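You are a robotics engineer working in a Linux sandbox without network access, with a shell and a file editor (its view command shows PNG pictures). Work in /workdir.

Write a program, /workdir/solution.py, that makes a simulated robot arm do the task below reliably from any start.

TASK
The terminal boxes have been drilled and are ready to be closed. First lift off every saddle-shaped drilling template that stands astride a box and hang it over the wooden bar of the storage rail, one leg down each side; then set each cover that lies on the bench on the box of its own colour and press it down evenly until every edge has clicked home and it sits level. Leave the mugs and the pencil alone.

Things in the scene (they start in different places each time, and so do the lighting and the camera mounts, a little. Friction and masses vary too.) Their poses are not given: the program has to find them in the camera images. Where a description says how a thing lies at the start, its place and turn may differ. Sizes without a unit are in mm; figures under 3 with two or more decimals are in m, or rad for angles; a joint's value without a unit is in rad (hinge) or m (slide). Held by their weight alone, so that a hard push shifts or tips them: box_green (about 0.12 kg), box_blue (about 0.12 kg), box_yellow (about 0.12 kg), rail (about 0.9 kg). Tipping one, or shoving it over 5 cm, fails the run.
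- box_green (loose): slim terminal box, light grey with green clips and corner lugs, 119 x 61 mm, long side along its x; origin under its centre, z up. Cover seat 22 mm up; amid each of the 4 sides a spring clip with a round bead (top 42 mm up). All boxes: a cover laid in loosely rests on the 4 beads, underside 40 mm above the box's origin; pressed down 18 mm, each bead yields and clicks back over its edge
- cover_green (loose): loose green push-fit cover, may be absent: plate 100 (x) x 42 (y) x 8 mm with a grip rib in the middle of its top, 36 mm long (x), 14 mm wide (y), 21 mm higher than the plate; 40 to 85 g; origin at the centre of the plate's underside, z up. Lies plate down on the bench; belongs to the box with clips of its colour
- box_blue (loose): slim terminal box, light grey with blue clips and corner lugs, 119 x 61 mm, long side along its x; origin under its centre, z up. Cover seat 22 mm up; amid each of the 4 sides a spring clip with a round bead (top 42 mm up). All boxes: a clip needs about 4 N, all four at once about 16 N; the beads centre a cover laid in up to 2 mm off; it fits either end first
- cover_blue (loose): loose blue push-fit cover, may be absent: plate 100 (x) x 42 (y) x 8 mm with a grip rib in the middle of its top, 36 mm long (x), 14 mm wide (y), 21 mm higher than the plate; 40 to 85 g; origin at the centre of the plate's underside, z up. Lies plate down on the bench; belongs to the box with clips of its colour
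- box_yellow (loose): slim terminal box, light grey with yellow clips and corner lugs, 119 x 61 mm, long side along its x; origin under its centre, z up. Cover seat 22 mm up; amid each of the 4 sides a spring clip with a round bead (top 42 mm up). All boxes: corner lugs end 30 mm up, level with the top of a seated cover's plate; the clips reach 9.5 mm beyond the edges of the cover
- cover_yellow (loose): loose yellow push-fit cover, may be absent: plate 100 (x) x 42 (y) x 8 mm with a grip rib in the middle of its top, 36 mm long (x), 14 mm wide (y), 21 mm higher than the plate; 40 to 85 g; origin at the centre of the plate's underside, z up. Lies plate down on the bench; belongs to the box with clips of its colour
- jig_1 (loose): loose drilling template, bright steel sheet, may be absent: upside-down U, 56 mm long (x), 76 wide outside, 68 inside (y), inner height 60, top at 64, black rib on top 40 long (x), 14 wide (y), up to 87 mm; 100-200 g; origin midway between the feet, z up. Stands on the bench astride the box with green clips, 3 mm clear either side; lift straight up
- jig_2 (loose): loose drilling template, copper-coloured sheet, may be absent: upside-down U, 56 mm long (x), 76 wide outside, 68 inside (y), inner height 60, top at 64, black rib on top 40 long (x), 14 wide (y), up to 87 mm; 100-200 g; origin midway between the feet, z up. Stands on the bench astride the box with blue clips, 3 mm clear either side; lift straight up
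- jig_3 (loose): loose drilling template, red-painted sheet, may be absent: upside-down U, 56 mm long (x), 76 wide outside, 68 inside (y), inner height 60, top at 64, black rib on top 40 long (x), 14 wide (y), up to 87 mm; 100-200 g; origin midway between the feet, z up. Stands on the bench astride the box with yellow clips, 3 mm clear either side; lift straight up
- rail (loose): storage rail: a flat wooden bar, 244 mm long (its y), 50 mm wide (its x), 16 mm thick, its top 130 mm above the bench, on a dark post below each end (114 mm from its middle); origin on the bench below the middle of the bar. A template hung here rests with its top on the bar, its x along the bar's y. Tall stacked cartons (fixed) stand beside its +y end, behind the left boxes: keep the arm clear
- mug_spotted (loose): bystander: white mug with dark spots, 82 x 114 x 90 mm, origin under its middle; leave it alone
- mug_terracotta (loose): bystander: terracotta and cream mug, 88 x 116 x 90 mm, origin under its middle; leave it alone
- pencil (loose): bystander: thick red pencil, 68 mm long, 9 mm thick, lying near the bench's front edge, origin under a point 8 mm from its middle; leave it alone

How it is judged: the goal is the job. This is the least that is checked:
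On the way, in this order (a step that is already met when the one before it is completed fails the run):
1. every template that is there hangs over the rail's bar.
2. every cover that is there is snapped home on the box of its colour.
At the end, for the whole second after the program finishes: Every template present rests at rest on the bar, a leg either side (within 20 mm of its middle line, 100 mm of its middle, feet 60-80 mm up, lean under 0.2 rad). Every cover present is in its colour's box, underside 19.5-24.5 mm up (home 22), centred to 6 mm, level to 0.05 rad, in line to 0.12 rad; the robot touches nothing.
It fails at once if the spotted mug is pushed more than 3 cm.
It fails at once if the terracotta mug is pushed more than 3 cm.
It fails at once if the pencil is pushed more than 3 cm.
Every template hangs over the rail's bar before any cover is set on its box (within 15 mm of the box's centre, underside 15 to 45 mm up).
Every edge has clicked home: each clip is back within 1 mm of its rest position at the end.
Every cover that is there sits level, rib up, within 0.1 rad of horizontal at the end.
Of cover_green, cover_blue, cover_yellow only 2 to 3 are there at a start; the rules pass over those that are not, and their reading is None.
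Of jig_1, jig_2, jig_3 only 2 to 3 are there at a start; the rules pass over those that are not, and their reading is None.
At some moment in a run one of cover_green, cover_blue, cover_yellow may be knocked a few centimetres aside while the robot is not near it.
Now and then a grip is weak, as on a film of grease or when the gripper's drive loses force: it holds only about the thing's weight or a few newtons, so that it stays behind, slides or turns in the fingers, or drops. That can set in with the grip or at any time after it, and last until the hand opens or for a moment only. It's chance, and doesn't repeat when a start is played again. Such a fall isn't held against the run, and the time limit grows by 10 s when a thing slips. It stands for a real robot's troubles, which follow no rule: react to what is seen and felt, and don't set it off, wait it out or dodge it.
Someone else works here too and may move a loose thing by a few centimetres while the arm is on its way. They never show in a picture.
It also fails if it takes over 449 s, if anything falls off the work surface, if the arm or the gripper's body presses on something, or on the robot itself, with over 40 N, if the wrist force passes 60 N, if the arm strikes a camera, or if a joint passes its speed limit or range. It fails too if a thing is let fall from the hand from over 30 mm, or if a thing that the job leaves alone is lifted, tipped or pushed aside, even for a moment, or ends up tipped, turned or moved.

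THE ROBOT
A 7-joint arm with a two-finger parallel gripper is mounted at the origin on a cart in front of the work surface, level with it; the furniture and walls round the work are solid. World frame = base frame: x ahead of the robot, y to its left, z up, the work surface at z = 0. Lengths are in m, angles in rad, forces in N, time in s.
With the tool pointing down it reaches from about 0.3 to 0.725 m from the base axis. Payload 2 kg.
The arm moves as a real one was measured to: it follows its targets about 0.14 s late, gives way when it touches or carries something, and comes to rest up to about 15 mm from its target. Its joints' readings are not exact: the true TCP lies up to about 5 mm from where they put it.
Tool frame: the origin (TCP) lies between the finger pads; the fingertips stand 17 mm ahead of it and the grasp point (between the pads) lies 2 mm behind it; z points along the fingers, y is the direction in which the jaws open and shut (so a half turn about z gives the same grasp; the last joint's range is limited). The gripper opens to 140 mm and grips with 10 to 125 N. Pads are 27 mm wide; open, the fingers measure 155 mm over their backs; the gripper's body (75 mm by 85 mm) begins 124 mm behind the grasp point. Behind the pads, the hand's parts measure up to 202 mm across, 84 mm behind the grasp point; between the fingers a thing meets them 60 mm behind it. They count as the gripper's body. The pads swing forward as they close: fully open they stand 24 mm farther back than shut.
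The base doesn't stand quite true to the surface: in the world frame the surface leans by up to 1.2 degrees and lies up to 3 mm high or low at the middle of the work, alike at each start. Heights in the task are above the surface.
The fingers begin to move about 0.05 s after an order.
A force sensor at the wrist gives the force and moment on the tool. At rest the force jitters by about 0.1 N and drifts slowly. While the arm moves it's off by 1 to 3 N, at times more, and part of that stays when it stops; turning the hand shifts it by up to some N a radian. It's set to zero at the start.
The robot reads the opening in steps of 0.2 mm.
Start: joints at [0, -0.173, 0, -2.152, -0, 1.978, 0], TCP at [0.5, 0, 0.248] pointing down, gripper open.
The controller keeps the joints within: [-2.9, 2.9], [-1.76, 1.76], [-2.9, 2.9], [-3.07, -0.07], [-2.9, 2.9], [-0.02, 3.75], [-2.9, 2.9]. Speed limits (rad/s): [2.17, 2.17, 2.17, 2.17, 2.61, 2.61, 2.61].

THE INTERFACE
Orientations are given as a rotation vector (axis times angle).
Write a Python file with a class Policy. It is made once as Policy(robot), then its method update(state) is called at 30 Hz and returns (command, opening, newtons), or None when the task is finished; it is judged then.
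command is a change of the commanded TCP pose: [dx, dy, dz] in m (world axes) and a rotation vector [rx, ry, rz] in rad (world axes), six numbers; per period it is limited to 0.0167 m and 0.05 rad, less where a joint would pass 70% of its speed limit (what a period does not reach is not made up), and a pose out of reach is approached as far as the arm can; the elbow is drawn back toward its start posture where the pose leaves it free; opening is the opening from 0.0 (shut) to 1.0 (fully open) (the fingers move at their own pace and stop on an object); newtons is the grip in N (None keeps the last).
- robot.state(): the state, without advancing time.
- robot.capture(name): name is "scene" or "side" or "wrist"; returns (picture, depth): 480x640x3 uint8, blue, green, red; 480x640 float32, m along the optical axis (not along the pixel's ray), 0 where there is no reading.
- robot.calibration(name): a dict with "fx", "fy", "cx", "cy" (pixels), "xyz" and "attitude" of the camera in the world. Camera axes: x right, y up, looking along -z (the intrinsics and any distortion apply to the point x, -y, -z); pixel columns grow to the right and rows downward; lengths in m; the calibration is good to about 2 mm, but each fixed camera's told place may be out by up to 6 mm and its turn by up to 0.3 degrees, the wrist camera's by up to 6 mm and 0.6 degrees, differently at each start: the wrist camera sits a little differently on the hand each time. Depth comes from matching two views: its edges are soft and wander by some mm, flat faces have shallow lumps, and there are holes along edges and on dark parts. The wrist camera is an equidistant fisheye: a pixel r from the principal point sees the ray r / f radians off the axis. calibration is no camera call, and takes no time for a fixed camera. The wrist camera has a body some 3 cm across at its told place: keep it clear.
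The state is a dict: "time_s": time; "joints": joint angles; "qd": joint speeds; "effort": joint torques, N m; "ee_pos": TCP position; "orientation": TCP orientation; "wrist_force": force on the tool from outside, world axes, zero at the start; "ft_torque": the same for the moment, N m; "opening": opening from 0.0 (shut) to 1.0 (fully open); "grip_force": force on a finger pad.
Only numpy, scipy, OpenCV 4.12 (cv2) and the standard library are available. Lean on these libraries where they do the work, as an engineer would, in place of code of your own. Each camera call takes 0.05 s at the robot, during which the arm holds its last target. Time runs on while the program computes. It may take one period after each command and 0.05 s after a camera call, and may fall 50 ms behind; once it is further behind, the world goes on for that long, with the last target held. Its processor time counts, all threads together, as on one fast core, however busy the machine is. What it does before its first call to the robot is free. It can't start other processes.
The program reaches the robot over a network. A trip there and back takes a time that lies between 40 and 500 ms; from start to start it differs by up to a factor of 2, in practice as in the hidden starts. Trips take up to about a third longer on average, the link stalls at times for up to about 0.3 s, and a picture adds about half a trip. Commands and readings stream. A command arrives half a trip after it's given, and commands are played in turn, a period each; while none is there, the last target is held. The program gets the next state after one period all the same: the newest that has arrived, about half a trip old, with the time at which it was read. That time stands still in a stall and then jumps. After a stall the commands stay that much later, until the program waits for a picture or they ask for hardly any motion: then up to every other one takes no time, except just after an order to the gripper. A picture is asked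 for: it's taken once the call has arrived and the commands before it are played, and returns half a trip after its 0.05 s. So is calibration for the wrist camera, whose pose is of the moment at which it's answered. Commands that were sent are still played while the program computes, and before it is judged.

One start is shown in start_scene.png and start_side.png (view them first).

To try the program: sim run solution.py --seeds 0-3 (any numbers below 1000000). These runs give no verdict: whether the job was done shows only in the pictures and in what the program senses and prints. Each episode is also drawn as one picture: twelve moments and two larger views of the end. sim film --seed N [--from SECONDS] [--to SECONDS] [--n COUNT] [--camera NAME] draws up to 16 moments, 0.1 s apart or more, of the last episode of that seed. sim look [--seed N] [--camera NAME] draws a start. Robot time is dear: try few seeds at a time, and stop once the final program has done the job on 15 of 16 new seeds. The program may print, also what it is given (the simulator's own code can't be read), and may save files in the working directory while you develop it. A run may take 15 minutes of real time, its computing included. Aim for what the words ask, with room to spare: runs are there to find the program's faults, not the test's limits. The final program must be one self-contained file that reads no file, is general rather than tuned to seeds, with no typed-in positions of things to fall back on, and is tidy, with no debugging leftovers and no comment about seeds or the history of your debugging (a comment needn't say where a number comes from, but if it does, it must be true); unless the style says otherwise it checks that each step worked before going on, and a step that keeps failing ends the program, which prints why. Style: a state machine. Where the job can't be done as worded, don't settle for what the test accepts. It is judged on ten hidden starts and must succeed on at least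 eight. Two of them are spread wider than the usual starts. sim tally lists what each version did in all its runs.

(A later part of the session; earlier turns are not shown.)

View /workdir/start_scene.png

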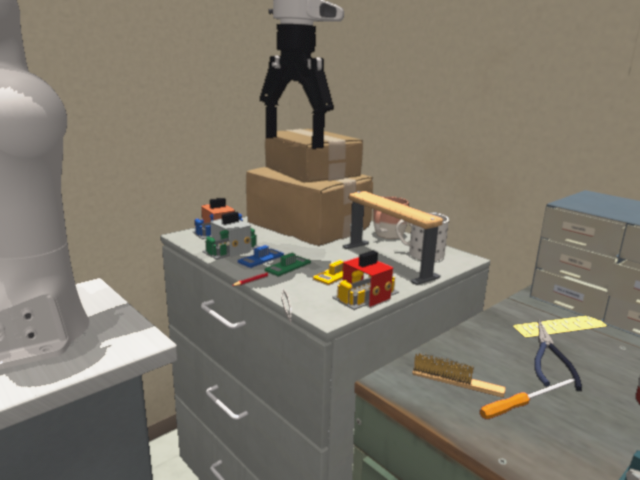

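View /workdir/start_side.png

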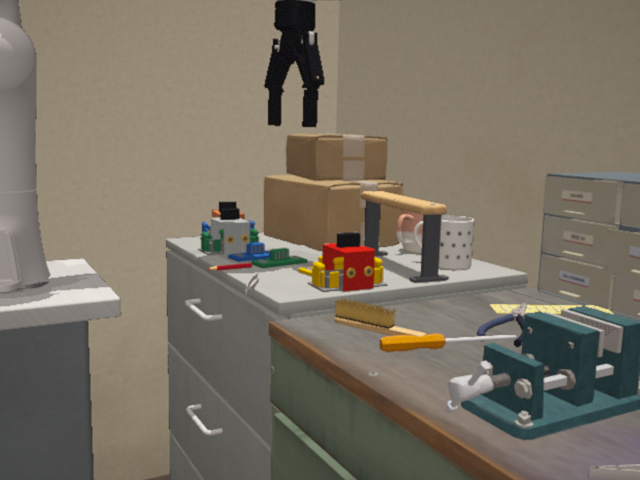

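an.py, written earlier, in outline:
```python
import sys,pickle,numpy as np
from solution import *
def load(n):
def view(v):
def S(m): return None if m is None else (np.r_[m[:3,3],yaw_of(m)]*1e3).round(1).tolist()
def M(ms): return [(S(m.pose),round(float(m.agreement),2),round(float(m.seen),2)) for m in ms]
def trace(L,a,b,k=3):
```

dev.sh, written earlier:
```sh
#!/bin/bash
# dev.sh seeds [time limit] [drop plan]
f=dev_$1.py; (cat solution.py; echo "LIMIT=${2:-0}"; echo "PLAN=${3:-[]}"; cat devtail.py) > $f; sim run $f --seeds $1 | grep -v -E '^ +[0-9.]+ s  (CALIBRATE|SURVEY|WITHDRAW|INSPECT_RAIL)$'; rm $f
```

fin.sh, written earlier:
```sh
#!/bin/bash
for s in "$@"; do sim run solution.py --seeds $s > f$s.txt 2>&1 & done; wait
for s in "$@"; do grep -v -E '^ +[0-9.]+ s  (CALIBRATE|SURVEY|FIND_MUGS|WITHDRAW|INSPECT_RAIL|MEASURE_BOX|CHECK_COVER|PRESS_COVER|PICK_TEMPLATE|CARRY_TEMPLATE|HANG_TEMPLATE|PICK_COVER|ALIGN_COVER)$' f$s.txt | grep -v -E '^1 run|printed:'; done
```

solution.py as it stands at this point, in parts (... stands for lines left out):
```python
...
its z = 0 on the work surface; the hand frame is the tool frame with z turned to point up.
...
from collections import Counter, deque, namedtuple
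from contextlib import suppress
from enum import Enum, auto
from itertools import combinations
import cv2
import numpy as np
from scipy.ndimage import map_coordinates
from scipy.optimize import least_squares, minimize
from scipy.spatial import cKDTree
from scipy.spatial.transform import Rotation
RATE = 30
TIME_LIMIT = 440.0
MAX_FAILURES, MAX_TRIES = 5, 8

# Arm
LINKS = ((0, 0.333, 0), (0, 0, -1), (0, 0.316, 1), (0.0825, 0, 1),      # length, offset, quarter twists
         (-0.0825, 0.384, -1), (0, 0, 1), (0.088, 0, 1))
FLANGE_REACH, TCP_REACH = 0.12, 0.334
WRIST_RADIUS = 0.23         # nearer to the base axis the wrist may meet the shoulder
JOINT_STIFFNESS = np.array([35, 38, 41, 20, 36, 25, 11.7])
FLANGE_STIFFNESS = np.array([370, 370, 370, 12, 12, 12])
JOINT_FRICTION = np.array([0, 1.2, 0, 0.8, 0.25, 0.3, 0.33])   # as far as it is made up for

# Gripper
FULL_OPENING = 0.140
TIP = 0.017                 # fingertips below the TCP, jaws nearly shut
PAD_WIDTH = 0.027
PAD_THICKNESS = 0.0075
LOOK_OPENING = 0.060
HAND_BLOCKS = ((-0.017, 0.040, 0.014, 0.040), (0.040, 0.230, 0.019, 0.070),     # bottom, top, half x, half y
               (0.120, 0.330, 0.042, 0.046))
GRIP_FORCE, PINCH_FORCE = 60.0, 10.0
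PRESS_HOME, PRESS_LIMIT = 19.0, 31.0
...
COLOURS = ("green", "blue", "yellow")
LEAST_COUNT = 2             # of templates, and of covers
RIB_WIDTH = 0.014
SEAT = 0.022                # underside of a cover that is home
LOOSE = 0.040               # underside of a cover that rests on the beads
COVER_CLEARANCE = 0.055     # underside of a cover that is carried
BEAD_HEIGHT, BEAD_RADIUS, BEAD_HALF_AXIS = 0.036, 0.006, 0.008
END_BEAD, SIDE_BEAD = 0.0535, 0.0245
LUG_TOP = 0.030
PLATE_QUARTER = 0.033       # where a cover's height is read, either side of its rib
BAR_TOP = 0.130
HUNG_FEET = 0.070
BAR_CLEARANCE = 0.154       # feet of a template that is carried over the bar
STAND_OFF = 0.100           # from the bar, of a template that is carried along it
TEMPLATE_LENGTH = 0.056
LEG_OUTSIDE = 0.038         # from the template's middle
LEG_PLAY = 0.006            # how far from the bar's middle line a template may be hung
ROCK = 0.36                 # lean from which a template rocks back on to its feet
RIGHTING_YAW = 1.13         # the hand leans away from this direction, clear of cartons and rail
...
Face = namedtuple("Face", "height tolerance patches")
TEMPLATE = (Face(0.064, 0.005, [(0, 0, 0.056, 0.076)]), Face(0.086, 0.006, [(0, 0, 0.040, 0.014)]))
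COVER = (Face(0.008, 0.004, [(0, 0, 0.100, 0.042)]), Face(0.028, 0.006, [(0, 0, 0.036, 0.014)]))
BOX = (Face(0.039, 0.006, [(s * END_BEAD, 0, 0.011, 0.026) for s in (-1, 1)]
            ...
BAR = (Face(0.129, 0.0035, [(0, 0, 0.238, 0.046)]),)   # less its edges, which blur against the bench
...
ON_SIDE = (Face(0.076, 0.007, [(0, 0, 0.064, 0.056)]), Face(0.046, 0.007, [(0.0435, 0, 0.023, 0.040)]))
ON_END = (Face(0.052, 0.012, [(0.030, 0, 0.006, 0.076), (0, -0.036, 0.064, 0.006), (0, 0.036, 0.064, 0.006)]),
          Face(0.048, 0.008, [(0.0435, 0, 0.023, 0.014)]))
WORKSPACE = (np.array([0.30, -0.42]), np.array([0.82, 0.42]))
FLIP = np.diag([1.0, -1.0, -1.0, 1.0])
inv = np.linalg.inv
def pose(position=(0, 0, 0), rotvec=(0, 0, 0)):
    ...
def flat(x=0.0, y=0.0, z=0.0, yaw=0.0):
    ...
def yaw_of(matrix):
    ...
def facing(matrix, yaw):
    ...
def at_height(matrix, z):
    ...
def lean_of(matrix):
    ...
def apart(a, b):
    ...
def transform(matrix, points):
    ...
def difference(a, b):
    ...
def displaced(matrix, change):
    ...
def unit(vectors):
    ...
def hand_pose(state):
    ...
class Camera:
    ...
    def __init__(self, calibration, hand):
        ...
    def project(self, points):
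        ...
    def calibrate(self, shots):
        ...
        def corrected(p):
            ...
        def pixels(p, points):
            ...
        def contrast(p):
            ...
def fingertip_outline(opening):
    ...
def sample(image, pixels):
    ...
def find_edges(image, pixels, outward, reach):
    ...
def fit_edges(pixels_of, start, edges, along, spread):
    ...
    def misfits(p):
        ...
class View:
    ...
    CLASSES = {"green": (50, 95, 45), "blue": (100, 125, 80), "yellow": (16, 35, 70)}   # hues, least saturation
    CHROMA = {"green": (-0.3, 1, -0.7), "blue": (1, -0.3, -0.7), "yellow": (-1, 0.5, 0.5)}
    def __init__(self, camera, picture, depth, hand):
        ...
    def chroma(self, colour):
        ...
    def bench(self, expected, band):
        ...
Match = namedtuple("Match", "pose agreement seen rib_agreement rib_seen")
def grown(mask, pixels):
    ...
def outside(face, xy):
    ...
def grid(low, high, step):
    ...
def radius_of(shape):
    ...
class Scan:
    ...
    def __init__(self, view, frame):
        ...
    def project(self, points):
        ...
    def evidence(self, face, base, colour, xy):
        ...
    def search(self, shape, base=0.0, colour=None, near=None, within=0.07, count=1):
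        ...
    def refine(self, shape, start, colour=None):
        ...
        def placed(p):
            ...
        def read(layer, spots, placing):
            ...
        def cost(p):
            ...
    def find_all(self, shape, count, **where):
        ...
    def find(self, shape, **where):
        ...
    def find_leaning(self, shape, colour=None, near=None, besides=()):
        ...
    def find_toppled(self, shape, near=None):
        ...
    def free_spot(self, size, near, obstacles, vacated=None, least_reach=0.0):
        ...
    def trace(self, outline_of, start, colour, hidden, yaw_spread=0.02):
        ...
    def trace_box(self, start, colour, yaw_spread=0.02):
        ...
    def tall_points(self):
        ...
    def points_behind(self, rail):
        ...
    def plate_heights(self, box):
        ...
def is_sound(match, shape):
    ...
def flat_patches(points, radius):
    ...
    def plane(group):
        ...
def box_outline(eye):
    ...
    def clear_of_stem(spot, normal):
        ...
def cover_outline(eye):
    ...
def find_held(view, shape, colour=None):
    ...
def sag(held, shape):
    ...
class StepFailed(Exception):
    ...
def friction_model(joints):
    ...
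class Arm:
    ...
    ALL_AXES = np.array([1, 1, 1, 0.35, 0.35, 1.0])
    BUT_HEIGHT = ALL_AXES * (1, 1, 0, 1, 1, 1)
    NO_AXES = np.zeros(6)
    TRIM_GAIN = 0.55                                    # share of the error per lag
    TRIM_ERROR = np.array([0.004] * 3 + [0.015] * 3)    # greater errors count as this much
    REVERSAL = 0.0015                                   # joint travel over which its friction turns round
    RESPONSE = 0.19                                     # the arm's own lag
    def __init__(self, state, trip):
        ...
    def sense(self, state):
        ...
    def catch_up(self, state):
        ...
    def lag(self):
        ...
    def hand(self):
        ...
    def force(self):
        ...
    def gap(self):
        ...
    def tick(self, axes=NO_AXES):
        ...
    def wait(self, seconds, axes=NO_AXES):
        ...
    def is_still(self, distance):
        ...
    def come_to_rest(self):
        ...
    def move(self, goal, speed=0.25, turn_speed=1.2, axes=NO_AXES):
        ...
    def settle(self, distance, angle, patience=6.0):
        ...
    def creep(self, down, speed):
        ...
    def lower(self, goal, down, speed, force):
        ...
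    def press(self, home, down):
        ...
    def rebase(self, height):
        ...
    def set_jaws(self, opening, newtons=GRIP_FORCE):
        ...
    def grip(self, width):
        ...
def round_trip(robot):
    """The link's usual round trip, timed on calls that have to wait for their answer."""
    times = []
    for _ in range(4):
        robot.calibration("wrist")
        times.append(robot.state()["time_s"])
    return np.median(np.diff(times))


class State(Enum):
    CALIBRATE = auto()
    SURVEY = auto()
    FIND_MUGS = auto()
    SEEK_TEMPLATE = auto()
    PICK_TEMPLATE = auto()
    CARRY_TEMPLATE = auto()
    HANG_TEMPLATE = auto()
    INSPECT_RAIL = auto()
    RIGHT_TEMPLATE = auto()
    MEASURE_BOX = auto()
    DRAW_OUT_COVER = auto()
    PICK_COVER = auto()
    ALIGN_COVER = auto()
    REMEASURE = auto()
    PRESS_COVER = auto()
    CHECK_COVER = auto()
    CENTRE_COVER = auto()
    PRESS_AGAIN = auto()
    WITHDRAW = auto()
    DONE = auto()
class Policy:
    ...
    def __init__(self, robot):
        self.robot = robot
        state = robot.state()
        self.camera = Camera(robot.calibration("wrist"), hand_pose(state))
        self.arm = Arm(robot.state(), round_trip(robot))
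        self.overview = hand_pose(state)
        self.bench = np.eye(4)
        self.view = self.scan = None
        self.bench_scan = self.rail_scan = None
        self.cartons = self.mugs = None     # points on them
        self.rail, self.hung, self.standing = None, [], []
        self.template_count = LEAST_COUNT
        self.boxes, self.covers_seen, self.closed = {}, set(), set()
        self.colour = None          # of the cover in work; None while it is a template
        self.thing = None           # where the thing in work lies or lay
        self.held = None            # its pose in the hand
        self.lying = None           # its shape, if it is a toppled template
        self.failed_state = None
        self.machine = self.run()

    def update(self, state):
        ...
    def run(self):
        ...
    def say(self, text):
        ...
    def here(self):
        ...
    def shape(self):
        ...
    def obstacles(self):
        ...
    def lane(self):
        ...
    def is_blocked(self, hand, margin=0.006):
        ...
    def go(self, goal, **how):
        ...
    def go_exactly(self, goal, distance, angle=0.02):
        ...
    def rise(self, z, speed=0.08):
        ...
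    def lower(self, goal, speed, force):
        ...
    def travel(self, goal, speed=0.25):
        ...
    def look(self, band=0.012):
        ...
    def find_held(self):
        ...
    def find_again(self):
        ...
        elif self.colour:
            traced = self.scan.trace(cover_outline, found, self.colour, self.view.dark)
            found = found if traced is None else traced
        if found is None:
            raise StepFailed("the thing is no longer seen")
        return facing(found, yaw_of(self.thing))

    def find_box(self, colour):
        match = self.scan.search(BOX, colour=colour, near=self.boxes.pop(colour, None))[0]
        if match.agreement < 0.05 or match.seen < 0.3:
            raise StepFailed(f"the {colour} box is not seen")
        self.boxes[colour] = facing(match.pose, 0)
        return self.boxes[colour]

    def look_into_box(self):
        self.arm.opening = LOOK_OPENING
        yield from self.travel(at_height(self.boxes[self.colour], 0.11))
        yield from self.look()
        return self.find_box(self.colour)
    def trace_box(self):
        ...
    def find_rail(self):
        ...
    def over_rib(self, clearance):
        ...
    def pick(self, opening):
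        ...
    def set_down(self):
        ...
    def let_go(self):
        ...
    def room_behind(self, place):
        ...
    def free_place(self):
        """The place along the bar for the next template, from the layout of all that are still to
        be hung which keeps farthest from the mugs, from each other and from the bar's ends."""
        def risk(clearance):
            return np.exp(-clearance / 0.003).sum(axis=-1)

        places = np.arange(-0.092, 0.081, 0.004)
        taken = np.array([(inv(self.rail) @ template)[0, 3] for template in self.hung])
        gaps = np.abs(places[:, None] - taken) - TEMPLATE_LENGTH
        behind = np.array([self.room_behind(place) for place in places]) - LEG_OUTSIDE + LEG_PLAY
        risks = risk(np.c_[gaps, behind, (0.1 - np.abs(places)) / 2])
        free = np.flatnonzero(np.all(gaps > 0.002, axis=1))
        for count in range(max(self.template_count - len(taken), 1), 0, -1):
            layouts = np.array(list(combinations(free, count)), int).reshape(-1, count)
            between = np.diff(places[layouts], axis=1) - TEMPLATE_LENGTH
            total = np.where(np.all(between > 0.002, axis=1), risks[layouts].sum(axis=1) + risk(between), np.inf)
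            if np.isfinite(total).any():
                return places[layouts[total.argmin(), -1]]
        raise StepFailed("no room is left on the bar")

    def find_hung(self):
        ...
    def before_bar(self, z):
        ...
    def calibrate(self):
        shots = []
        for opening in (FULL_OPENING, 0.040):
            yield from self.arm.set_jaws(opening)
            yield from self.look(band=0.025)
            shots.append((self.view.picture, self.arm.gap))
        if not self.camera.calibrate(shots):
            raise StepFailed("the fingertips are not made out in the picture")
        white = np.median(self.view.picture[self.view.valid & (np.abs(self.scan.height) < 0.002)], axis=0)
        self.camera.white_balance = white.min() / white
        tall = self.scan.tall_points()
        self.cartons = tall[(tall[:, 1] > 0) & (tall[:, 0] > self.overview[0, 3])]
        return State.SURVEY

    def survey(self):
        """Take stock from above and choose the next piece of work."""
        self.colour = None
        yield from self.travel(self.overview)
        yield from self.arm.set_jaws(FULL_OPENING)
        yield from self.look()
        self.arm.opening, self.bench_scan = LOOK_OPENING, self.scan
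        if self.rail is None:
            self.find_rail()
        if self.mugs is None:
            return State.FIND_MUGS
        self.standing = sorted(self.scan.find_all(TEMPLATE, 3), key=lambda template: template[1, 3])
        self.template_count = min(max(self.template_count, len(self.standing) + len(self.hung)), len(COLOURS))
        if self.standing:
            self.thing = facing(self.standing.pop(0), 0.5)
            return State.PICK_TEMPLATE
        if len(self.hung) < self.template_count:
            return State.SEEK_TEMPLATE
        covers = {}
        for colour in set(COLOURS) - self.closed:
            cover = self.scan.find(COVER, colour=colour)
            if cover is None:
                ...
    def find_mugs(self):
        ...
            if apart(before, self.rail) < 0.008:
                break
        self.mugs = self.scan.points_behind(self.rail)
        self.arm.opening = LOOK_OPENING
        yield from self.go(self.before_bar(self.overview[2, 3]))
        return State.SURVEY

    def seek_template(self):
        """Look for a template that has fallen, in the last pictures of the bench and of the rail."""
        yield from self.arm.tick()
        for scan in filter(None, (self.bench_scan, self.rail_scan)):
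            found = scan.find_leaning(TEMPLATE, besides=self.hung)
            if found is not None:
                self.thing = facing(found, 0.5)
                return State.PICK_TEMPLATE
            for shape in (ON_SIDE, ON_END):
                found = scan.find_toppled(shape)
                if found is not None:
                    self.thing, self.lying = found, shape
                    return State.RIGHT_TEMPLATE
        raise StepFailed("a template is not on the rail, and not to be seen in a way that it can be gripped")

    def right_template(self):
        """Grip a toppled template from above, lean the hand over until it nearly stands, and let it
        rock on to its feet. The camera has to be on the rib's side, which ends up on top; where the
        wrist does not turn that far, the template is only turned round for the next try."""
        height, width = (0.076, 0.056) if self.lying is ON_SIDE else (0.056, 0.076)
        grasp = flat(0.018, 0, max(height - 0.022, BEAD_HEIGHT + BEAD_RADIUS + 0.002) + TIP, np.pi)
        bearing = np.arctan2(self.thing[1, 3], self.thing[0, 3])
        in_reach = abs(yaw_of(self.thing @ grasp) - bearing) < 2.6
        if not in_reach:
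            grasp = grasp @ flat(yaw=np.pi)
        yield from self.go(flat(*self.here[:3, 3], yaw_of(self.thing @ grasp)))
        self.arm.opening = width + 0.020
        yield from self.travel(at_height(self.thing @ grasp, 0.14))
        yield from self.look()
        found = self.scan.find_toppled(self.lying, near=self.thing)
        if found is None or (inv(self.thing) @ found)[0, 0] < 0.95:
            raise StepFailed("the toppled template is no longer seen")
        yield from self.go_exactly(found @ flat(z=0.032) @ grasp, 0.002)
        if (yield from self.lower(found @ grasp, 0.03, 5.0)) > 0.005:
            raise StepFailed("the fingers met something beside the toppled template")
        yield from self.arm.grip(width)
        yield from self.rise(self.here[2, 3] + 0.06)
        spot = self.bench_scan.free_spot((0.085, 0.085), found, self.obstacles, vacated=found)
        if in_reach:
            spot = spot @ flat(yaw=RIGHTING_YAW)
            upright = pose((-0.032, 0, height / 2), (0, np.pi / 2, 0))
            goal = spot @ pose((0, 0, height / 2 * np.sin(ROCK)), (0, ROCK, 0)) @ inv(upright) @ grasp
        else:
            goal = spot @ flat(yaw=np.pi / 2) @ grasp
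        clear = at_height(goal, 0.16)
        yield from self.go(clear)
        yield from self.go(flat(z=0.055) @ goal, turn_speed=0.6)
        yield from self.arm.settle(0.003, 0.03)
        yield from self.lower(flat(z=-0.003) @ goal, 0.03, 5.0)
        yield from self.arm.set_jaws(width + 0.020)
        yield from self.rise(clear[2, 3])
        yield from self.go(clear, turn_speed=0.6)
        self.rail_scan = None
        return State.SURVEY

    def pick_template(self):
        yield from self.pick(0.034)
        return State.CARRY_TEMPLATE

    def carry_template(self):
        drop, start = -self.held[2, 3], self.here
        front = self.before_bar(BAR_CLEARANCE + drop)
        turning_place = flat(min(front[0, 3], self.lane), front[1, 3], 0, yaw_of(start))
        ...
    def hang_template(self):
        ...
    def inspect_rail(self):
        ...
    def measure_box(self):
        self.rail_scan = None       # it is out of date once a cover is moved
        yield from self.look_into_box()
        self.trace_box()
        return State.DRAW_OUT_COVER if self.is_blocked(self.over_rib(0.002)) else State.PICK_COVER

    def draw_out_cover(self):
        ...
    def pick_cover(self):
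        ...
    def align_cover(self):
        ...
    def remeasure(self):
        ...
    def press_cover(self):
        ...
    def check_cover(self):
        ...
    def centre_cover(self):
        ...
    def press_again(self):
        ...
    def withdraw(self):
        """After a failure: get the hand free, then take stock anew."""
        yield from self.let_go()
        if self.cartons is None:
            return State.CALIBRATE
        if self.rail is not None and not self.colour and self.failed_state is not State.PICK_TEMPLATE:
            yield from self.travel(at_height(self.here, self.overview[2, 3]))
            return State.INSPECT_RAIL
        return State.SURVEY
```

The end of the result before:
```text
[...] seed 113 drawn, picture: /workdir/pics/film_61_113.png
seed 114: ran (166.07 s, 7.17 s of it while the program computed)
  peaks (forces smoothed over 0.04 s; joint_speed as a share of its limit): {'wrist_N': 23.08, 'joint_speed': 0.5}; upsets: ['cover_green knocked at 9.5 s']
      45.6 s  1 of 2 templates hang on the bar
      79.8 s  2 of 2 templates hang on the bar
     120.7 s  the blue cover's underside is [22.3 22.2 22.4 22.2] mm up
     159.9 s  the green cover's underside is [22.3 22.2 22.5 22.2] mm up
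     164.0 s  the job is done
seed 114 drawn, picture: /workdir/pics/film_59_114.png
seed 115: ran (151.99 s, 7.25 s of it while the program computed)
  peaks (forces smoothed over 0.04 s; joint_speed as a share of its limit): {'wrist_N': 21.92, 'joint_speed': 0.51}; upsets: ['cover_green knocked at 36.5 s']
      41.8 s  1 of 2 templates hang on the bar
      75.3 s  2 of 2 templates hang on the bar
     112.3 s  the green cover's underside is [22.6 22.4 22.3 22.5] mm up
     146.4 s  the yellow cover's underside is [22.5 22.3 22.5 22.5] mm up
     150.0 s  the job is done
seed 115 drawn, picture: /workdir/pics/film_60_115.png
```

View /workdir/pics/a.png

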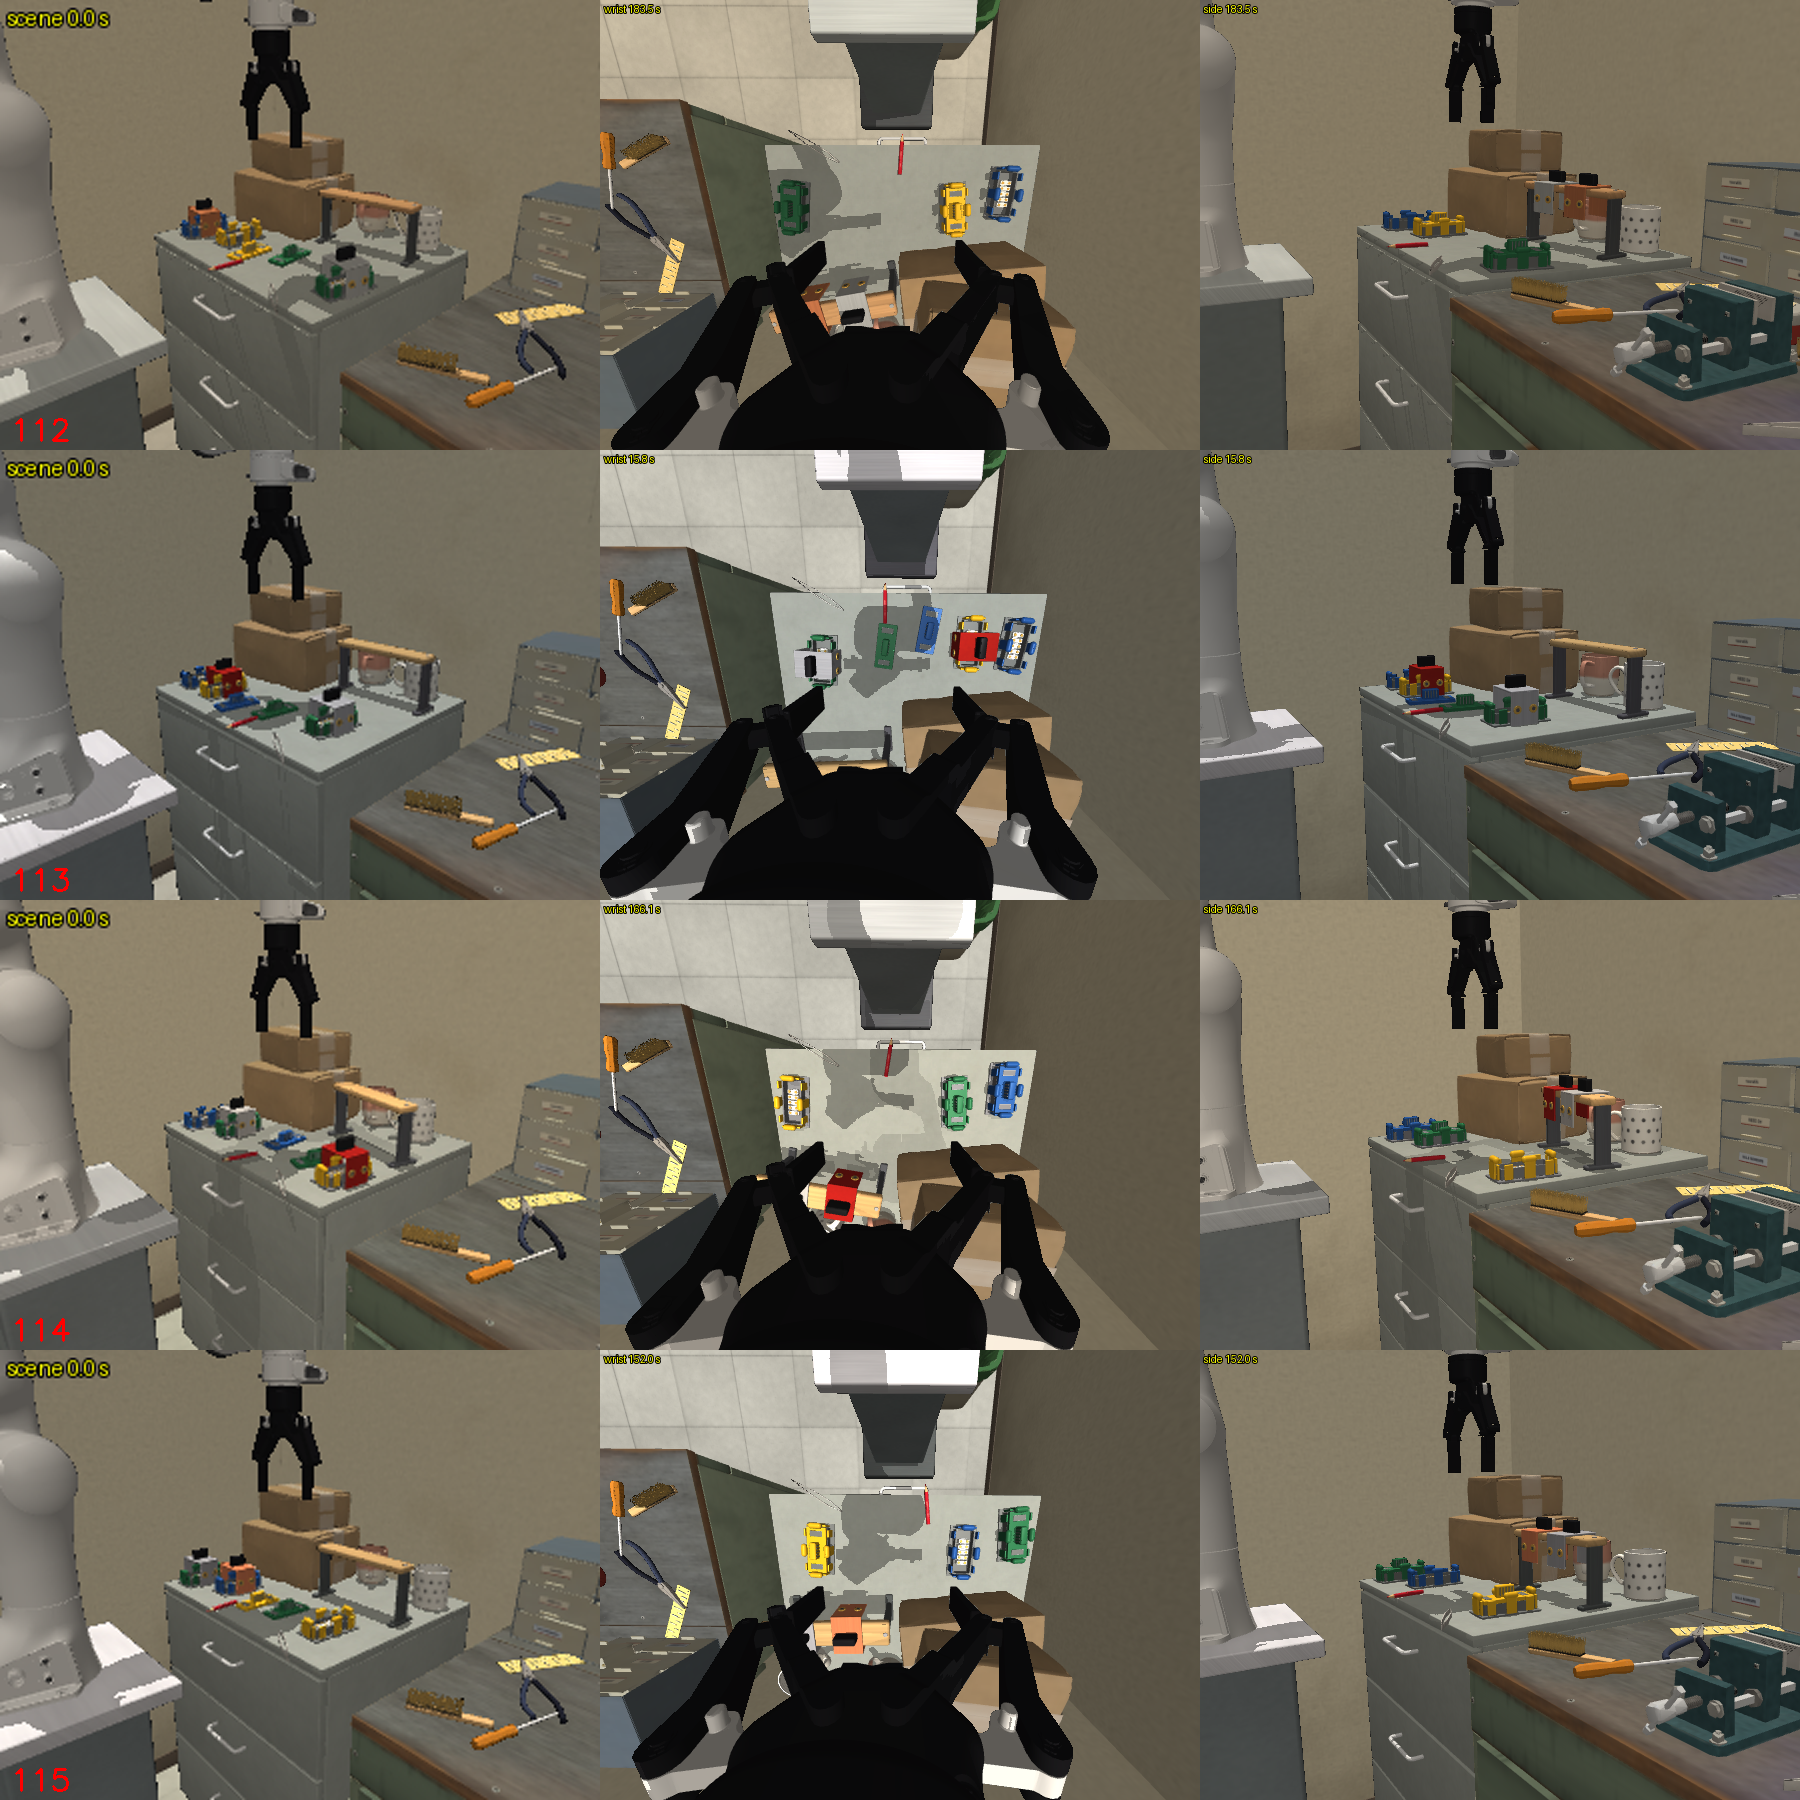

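```bash
cd /workdir && cp solution.py sol_15of16.py && cat > m6.py <<'E'
from an import *
for n in (531546,974694,87234,243750,458240,593887,325444,284023):
    L,V,T=load(n)
    sv=[v for v in V if v['last']=='SURVEY']
    for v in [v for v in V if v['last']=='INSPECT_RAIL'][:3]:
        nxt=next((u for u in sv if u['t']>v['t']),None)
        if nxt is None: continue
        w,s=view(v); a=dict(T=s.find_all(TEMPLATE,3),C={c:s.find(COVER,colour=c) for c in COLOURS},B={c:s.search(BOX,colour=c)[0] for c in COLOURS})
        w,s=view(nxt); b=dict(T=s.find_all(TEMPLATE,3),C={c:s.find(COVER,colour=c) for c in COLOURS},B={c:s.search(BOX,colour=c)[0] for c in COLOURS})
        d=lambda x,y:'--' if x is None and y is None else 'only-survey' if x is None else 'ONLY-RAIL' if y is None else round(apart(x,y)*1e3)
        print(n,round(v['t']),'T',len(b['T']),[round(min([apart(t,u) for u in b['T']]+[9])*1e3) for t in a['T']],'C',[d(a['C'][c],b['C'][c]) for c in COLOURS],
              'B',[(d(a['B'][c].pose,b['B'][c].pose),round(float(a['B'][c].seen),2),round(float(a['B'][c].agreement),1),round(float(b['B'][c].seen),2)) for c in COLOURS])
E
python3 m6.py; grep -n "def survey" -A52 solution.py
```

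```text
531546 46 T 2 [] C [1, 2, 'only-survey'] B [(108, 0.1, 0.2, 0.3), (24, 0.0, 0.1, 0.29), (1, 0.61, 0.5, 0.65)]
531546 78 T 1 [] C [2, 1, 1] B [(108, 0.13, 0.5, 0.32), (4, 0.11, 0.6, 0.65), (1, 0.62, 0.6, 0.64)]
531546 113 T 0 [] C [1, 1, 'only-survey'] B [(107, 0.12, 0.6, 0.61), (4, 0.11, 0.8, 0.6), (1, 0.63, 0.6, 0.64)]
974694 45 T 1 [] C ['--', 3, 3] B [(3, 0.51, 0.3, 0.56), (9, 0.0, 0.8, 0.25), (5, 0.26, 0.4, 0.6)]
974694 79 T 0 [] C ['--', 3, 3] B [(3, 0.56, 0.3, 0.56), (80, 0.01, 0.2, 0.53), (4, 0.26, 0.4, 0.57)]
87234 57 T 2 [] C [3, 4, 3] B [(1, 0.15, 0.5, 0.25), (3, 0.6, 0.5, 0.66), (110, 0.12, 0.4, 0.32)]
87234 89 T 1 [] C [4, 4, 3] B [(8, 0.27, 0.7, 0.55), (3, 0.63, 0.5, 0.64), (2, 0.17, 0.7, 0.3)]
87234 125 T 0 [] C [4, 3, 3] B [(6, 0.18, 0.4, 0.57), (4, 0.68, 0.6, 0.66), (6, 0.14, 0.5, 0.68)]
243750 34 T 2 [3] C [5, 2, 55] B [(185, 0.0, 0.0, 0.31), (5, 0.15, 0.6, 0.31), (1, 0.56, 0.5, 0.55)]
243750 66 T 1 [] C [2, 2, 2] B [(86, 0.0, 0.1, 0.34), (1, 0.48, 0.6, 0.67), (1, 0.57, 0.4, 0.55)]
243750 101 T 0 [] C [2, 2, 2] B [(83, 0.0, 0.4, 0.6), (1, 0.49, 0.6, 0.67), (0, 0.55, 0.4, 0.57)]
458240 34 T 1 [] C ['only-survey', 4, 4] B [(3, 0.22, 0.6, 0.64), (8, 0.03, 0.7, 0.32), (4, 0.63, 0.5, 0.5)]
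458240 66 T 0 [] C ['only-survey', 4, 5] B [(5, 0.24, 0.7, 0.63), (6, 0.08, 0.9, 0.6), (4, 0.61, 0.5, 0.56)]
458240 132 T 0 [] C ['--', 4, 4] B [(6, 0.19, 0.5, 0.67), (7, 0.12, 0.7, 0.61), (4, 0.6, 0.5, 0.56)]
593887 37 T 1 [] C [3, 3, 2] B [(4, 0.18, 0.3, 0.66), (3, 0.6, 0.5, 0.62), (104, 0.14, 0.5, 0.29)]
593887 74 T 0 [] C [3, 4, 4] B [(3, 0.15, 0.2, 0.63), (3, 0.58, 0.4, 0.69), (103, 0.18, 0.7, 0.57)]
325444 41 T 2 [5] C [4, 4, 2] B [(347, 0.0, 0.0, 0.29), (8, 0.11, 0.1, 0.32), (4, 0.62, 0.5, 0.61)]
325444 75 T 1 [5] C [3, 4, 2] B [(311, 0.0, 0.0, 0.29), (3, 0.14, 0.5, 0.61), (4, 0.6, 0.5, 0.59)]
325444 111 T 0 [] C [3, 4, 2] B [(5, 0.32, 0.9, 0.63), (9, 0.16, 0.6, 0.6), (4, 0.64, 0.5, 0.63)]
284023 33 T 2 [8] C [7, 7, 7] B [(236, 0.0, 0.0, 0.27), (7, 0.25, 0.3, 0.32), (7, 0.61, 0.5, 0.57)]
284023 65 T 1 [] C [7, 8, 7] B [(253, 0.0, -0.5, 0.33), (7, 0.56, 0.4, 0.62), (7, 0.59, 0.4, 0.55)]
284023 117 T 0 [] C [8, 7, 7] B [(257, 0.0, -0.3, 0.64), (9, 0.49, 0.5, 0.67), (8, 0.61, 0.5, 0.53)]
1076:    def survey(self):
1077-        """Take stock from above and choose the next piece of work."""
1078-        self.colour = None
1079-        yield from self.travel(self.overview)
1080-        yield from self.arm.set_jaws(FULL_OPENING)
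1081-        yield from self.look()
1082-        self.arm.opening, self.bench_scan = LOOK_OPENING, self.scan
1083-        if self.rail is None:
1084-            self.find_rail()
1085-        if self.mugs is None:
1086-            return State.FIND_MUGS
1087-        self.standing = sorted(self.scan.find_all(TEMPLATE, 3), key=lambda template: template[1, 3])
1088-        self.template_count = min(max(self.template_count, len(self.standing) + len(self.hung)), len(COLOURS))
1089-        if self.standing:
1090-            self.thing = facing(self.standing.pop(0), 0.5)
1091-            return State.PICK_TEMPLATE
1092-        if len(self.hung) < self.template_count:
1093-            return State.SEEK_TEMPLATE
1094-        covers = {}
1095-        for colour in set(COLOURS) - self.closed:
1096-            cover = self.scan.find(COVER, colour=colour)
1097-            if cover is None:
1098-                cover = self.scan.find_leaning(COVER, colour)
1099-            if cover is None and colour in self.covers_seen and self.rail_scan is not None:
1100-                cover = self.rail_scan.find(COVER, colour=colour)
1101-            if cover is not None:
1102-                covers[colour] = cover
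1103-                self.covers_seen.add(colour)
1104-                self.find_box(colour)
1105-        if covers:
1106-            # The outermost box first, so that no cover is carried over a closed box.
1107-            self.colour = max(covers, key=lambda colour: abs(self.boxes[colour][1, 3]))
1108-            self.thing = covers[self.colour]
1109-            return State.CHECK_COVER if apart(self.thing, self.boxes[self.colour]) < 0.015 else State.MEASURE_BOX
1110-        if self.covers_seen - self.closed or len(self.closed) < LEAST_COUNT:
1111-            raise StepFailed("a cover is neither on its box nor to be seen rib up")
1112-        return State.DONE
1113-
1114-    def find_mugs(self):
1115-        """Look down behind the bar, where the templates' far legs will hang."""
1116-        yield from self.go(self.before_bar(self.overview[2, 3]))
1117-        self.arm.opening = FULL_OPENING
1118-        for _ in range(3):
1119-            before = self.rail
1120-            yield from self.go(self.rail @ flat(0.050, -0.015, 0.215))
1121-            yield from self.look()
1122-            self.find_rail()
1123-            if apart(before, self.rail) < 0.008:
1124-                break
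1125-        self.mugs = self.scan.points_behind(self.rail)
1126-        self.arm.opening = LOOK_OPENING
1127-        yield from self.go(self.before_bar(self.overview[2, 3]))
1128-        return State.SURVEY
```

```bash
cd /workdir && python3 - <<'E'
s=open('solution.py').read()
def rep(a,b,n=1):
    global s
    assert s.count(a)==n,(a,s.count(a))
    s=s.replace(a,b)
rep("""    SURVEY = auto()
    FIND_MUGS = auto()
""","""    LOCATE_RAIL = auto()
    SURVEY = auto()
""")
rep('''        self.cartons = tall[(tall[:, 1] > 0) & (tall[:, 0] > self.overview[0, 3])]
        return State.SURVEY
''','''        self.cartons = tall[(tall[:, 1] > 0) & (tall[:, 0] > self.overview[0, 3])]
        return State.LOCATE_RAIL

    def locate_rail(self):
        """Find the rail, with the hand turned so that it does not hide it. Then look down behind the bar,
        where the mugs may stand in the way of the templates' far legs."""
        viewpoint = flat(self.lane, -0.06, self.overview[2, 3] + 0.02, np.pi / 2)
        self.arm.opening = LOOK_OPENING
        yield from self.go(viewpoint)
        yield from self.look()
        self.rail, self.rail_scan = None, self.scan
        self.find_rail()
        for _ in range(3):
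            before = self.rail
            yield from self.go(self.rail @ flat(0.050, -0.015, 0.215))
            yield from self.arm.set_jaws(FULL_OPENING)
            yield from self.look()
            self.find_rail()
            if apart(before, self.rail) < 0.008:
                break
        self.mugs = self.scan.points_behind(self.rail)
        self.arm.opening = LOOK_OPENING
        yield from self.go(viewpoint)
        return State.SURVEY
''')
a=s.index("    def find_mugs(self):"); b=s.index("    def seek_template(self):")
s=s[:a]+s[b:]
rep('''        """Take stock from above and choose the next piece of work."""''',
    '''        """Take stock from above and choose the next piece of work. What the fingers hide is sought in
        the picture of the rail, if nothing has been handled since that was taken."""''')
rep('''        if self.rail is None:
            self.find_rail()
        if self.mugs is None:
            return State.FIND_MUGS
        self.standing = sorted(self.scan.find_all(TEMPLATE, 3), key=lambda template: template[1, 3])
''','''        scans, self.standing = list(filter(None, (self.scan, self.rail_scan))), []
        for scan in scans:
            self.standing += [template for template in scan.find_all(TEMPLATE, 3)
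                              if all(apart(template, other) > 0.06 for other in self.standing)]
        self.standing.sort(key=lambda template: template[1, 3])
''')
rep("if cover is None and colour in self.covers_seen and self.rail_scan is not None:","if cover is None and self.rail_scan is not None:")
rep('''                self.covers_seen.add(colour)
                self.find_box(colour)
''','''                self.covers_seen.add(colour)
                self.find_box(colour, scans)
''')
rep('''    def find_box(self, colour):
        match = self.scan.search(BOX, colour=colour, near=self.boxes.pop(colour, None))[0]
        if match.agreement < 0.05 or match.seen < 0.3:
            raise StepFailed(f"the {colour} box is not seen")
        self.boxes[colour] = facing(match.pose, 0)
        return self.boxes[colour]
''','''    def find_box(self, colour, scans=None):
        near = self.boxes.pop(colour, None)
        for scan in scans or [self.scan]:
            match = scan.search(BOX, colour=colour, near=near)[0]
            if match.agreement > 0.05 and match.seen > 0.3:
                self.boxes[colour] = facing(match.pose, 0)
                return self.boxes[colour]
        raise StepFailed(f"the {colour} box is not seen")
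''')
rep('''    def pick_template(self):
''','''    def pick_template(self):
        self.rail_scan = None
''')
rep("        self.rail_scan = None       # it is out of date once a cover is moved\n","        self.rail_scan = None\n")
rep("        self.bench_scan = self.rail_scan = None\n","        self.bench_scan = None\n        self.rail_scan = None       # dropped as soon as anything is handled\n")
rep('''        if self.rail is not None and not self.colour and self.failed_state is not State.PICK_TEMPLATE:''',
'''        if self.mugs is None:
            return State.LOCATE_RAIL
        if not self.colour and self.failed_state is not State.PICK_TEMPLATE:''')
rep('''        be hung which keeps farthest from the mugs, from each other and from the bar's ends."""''',
    '''        be hung which keeps farthest from the mugs, each other, the bar's ends and the end of the reach."""''')
rep('''        risks = risk(np.c_[gaps, behind, (0.1 - np.abs(places)) / 2])
''','''        reach = np.array([apart(self.rail @ flat(x=place), flat()) for place in places])
        risks = risk(np.c_[gaps, behind, (0.1 - np.abs(places)) / 2, (MOST_REACH - reach) / 2])
''')
rep("WRIST_RADIUS = 0.23 ","MOST_REACH = 0.77           # of the upright hand above the bar\nWRIST_RADIUS = 0.23 ")
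open('solution.py','w').write(s)
print([ (i,len(l)) for i,l in enumerate(s.split('\n'),1) if len(l)>120])
E
sed -i 's/FIND_MUGS/LOCATE_RAIL/' fin.sh; ./dev.sh 113 0 "[]" extra_place.py
```

```text
[]
seed 113: ran (152.07 s, 8.6 s of it while the program computed)
  peaks (forces smoothed over 0.04 s; joint_speed as a share of its limit): {'wrist_N': 22.53, 'joint_speed': 0.51}
  printed:
       3.5 s  LOCATE_RAIL
       place 40 room 65.3 [46, 45, 45, 45, 45, 46, 46, 46, 46, 34, 34, 34, 34]
      43.4 s  1 of 2 templates hang on the bar
       place -40 room 45.0 [46, 45, 45, 45, 45, 46, 46, 46, 46, 33, 33, 33, 33]
      77.2 s  2 of 2 templates hang on the bar
      87.6 s  PICK_COVER
      97.6 s  ALIGN_COVER
     112.9 s  the blue cover's underside is [22.5 22.5 22.7 22.6] mm up
     121.7 s  PICK_COVER
     131.9 s  ALIGN_COVER
     146.0 s  the green cover's underside is [22.6 22.6 22.6 22.8] mm up
     149.9 s  the job is done
    LOG data/r_163919.pkl
seed 113 drawn, picture: /workdir/pics/film_62_113.png
1 run
```

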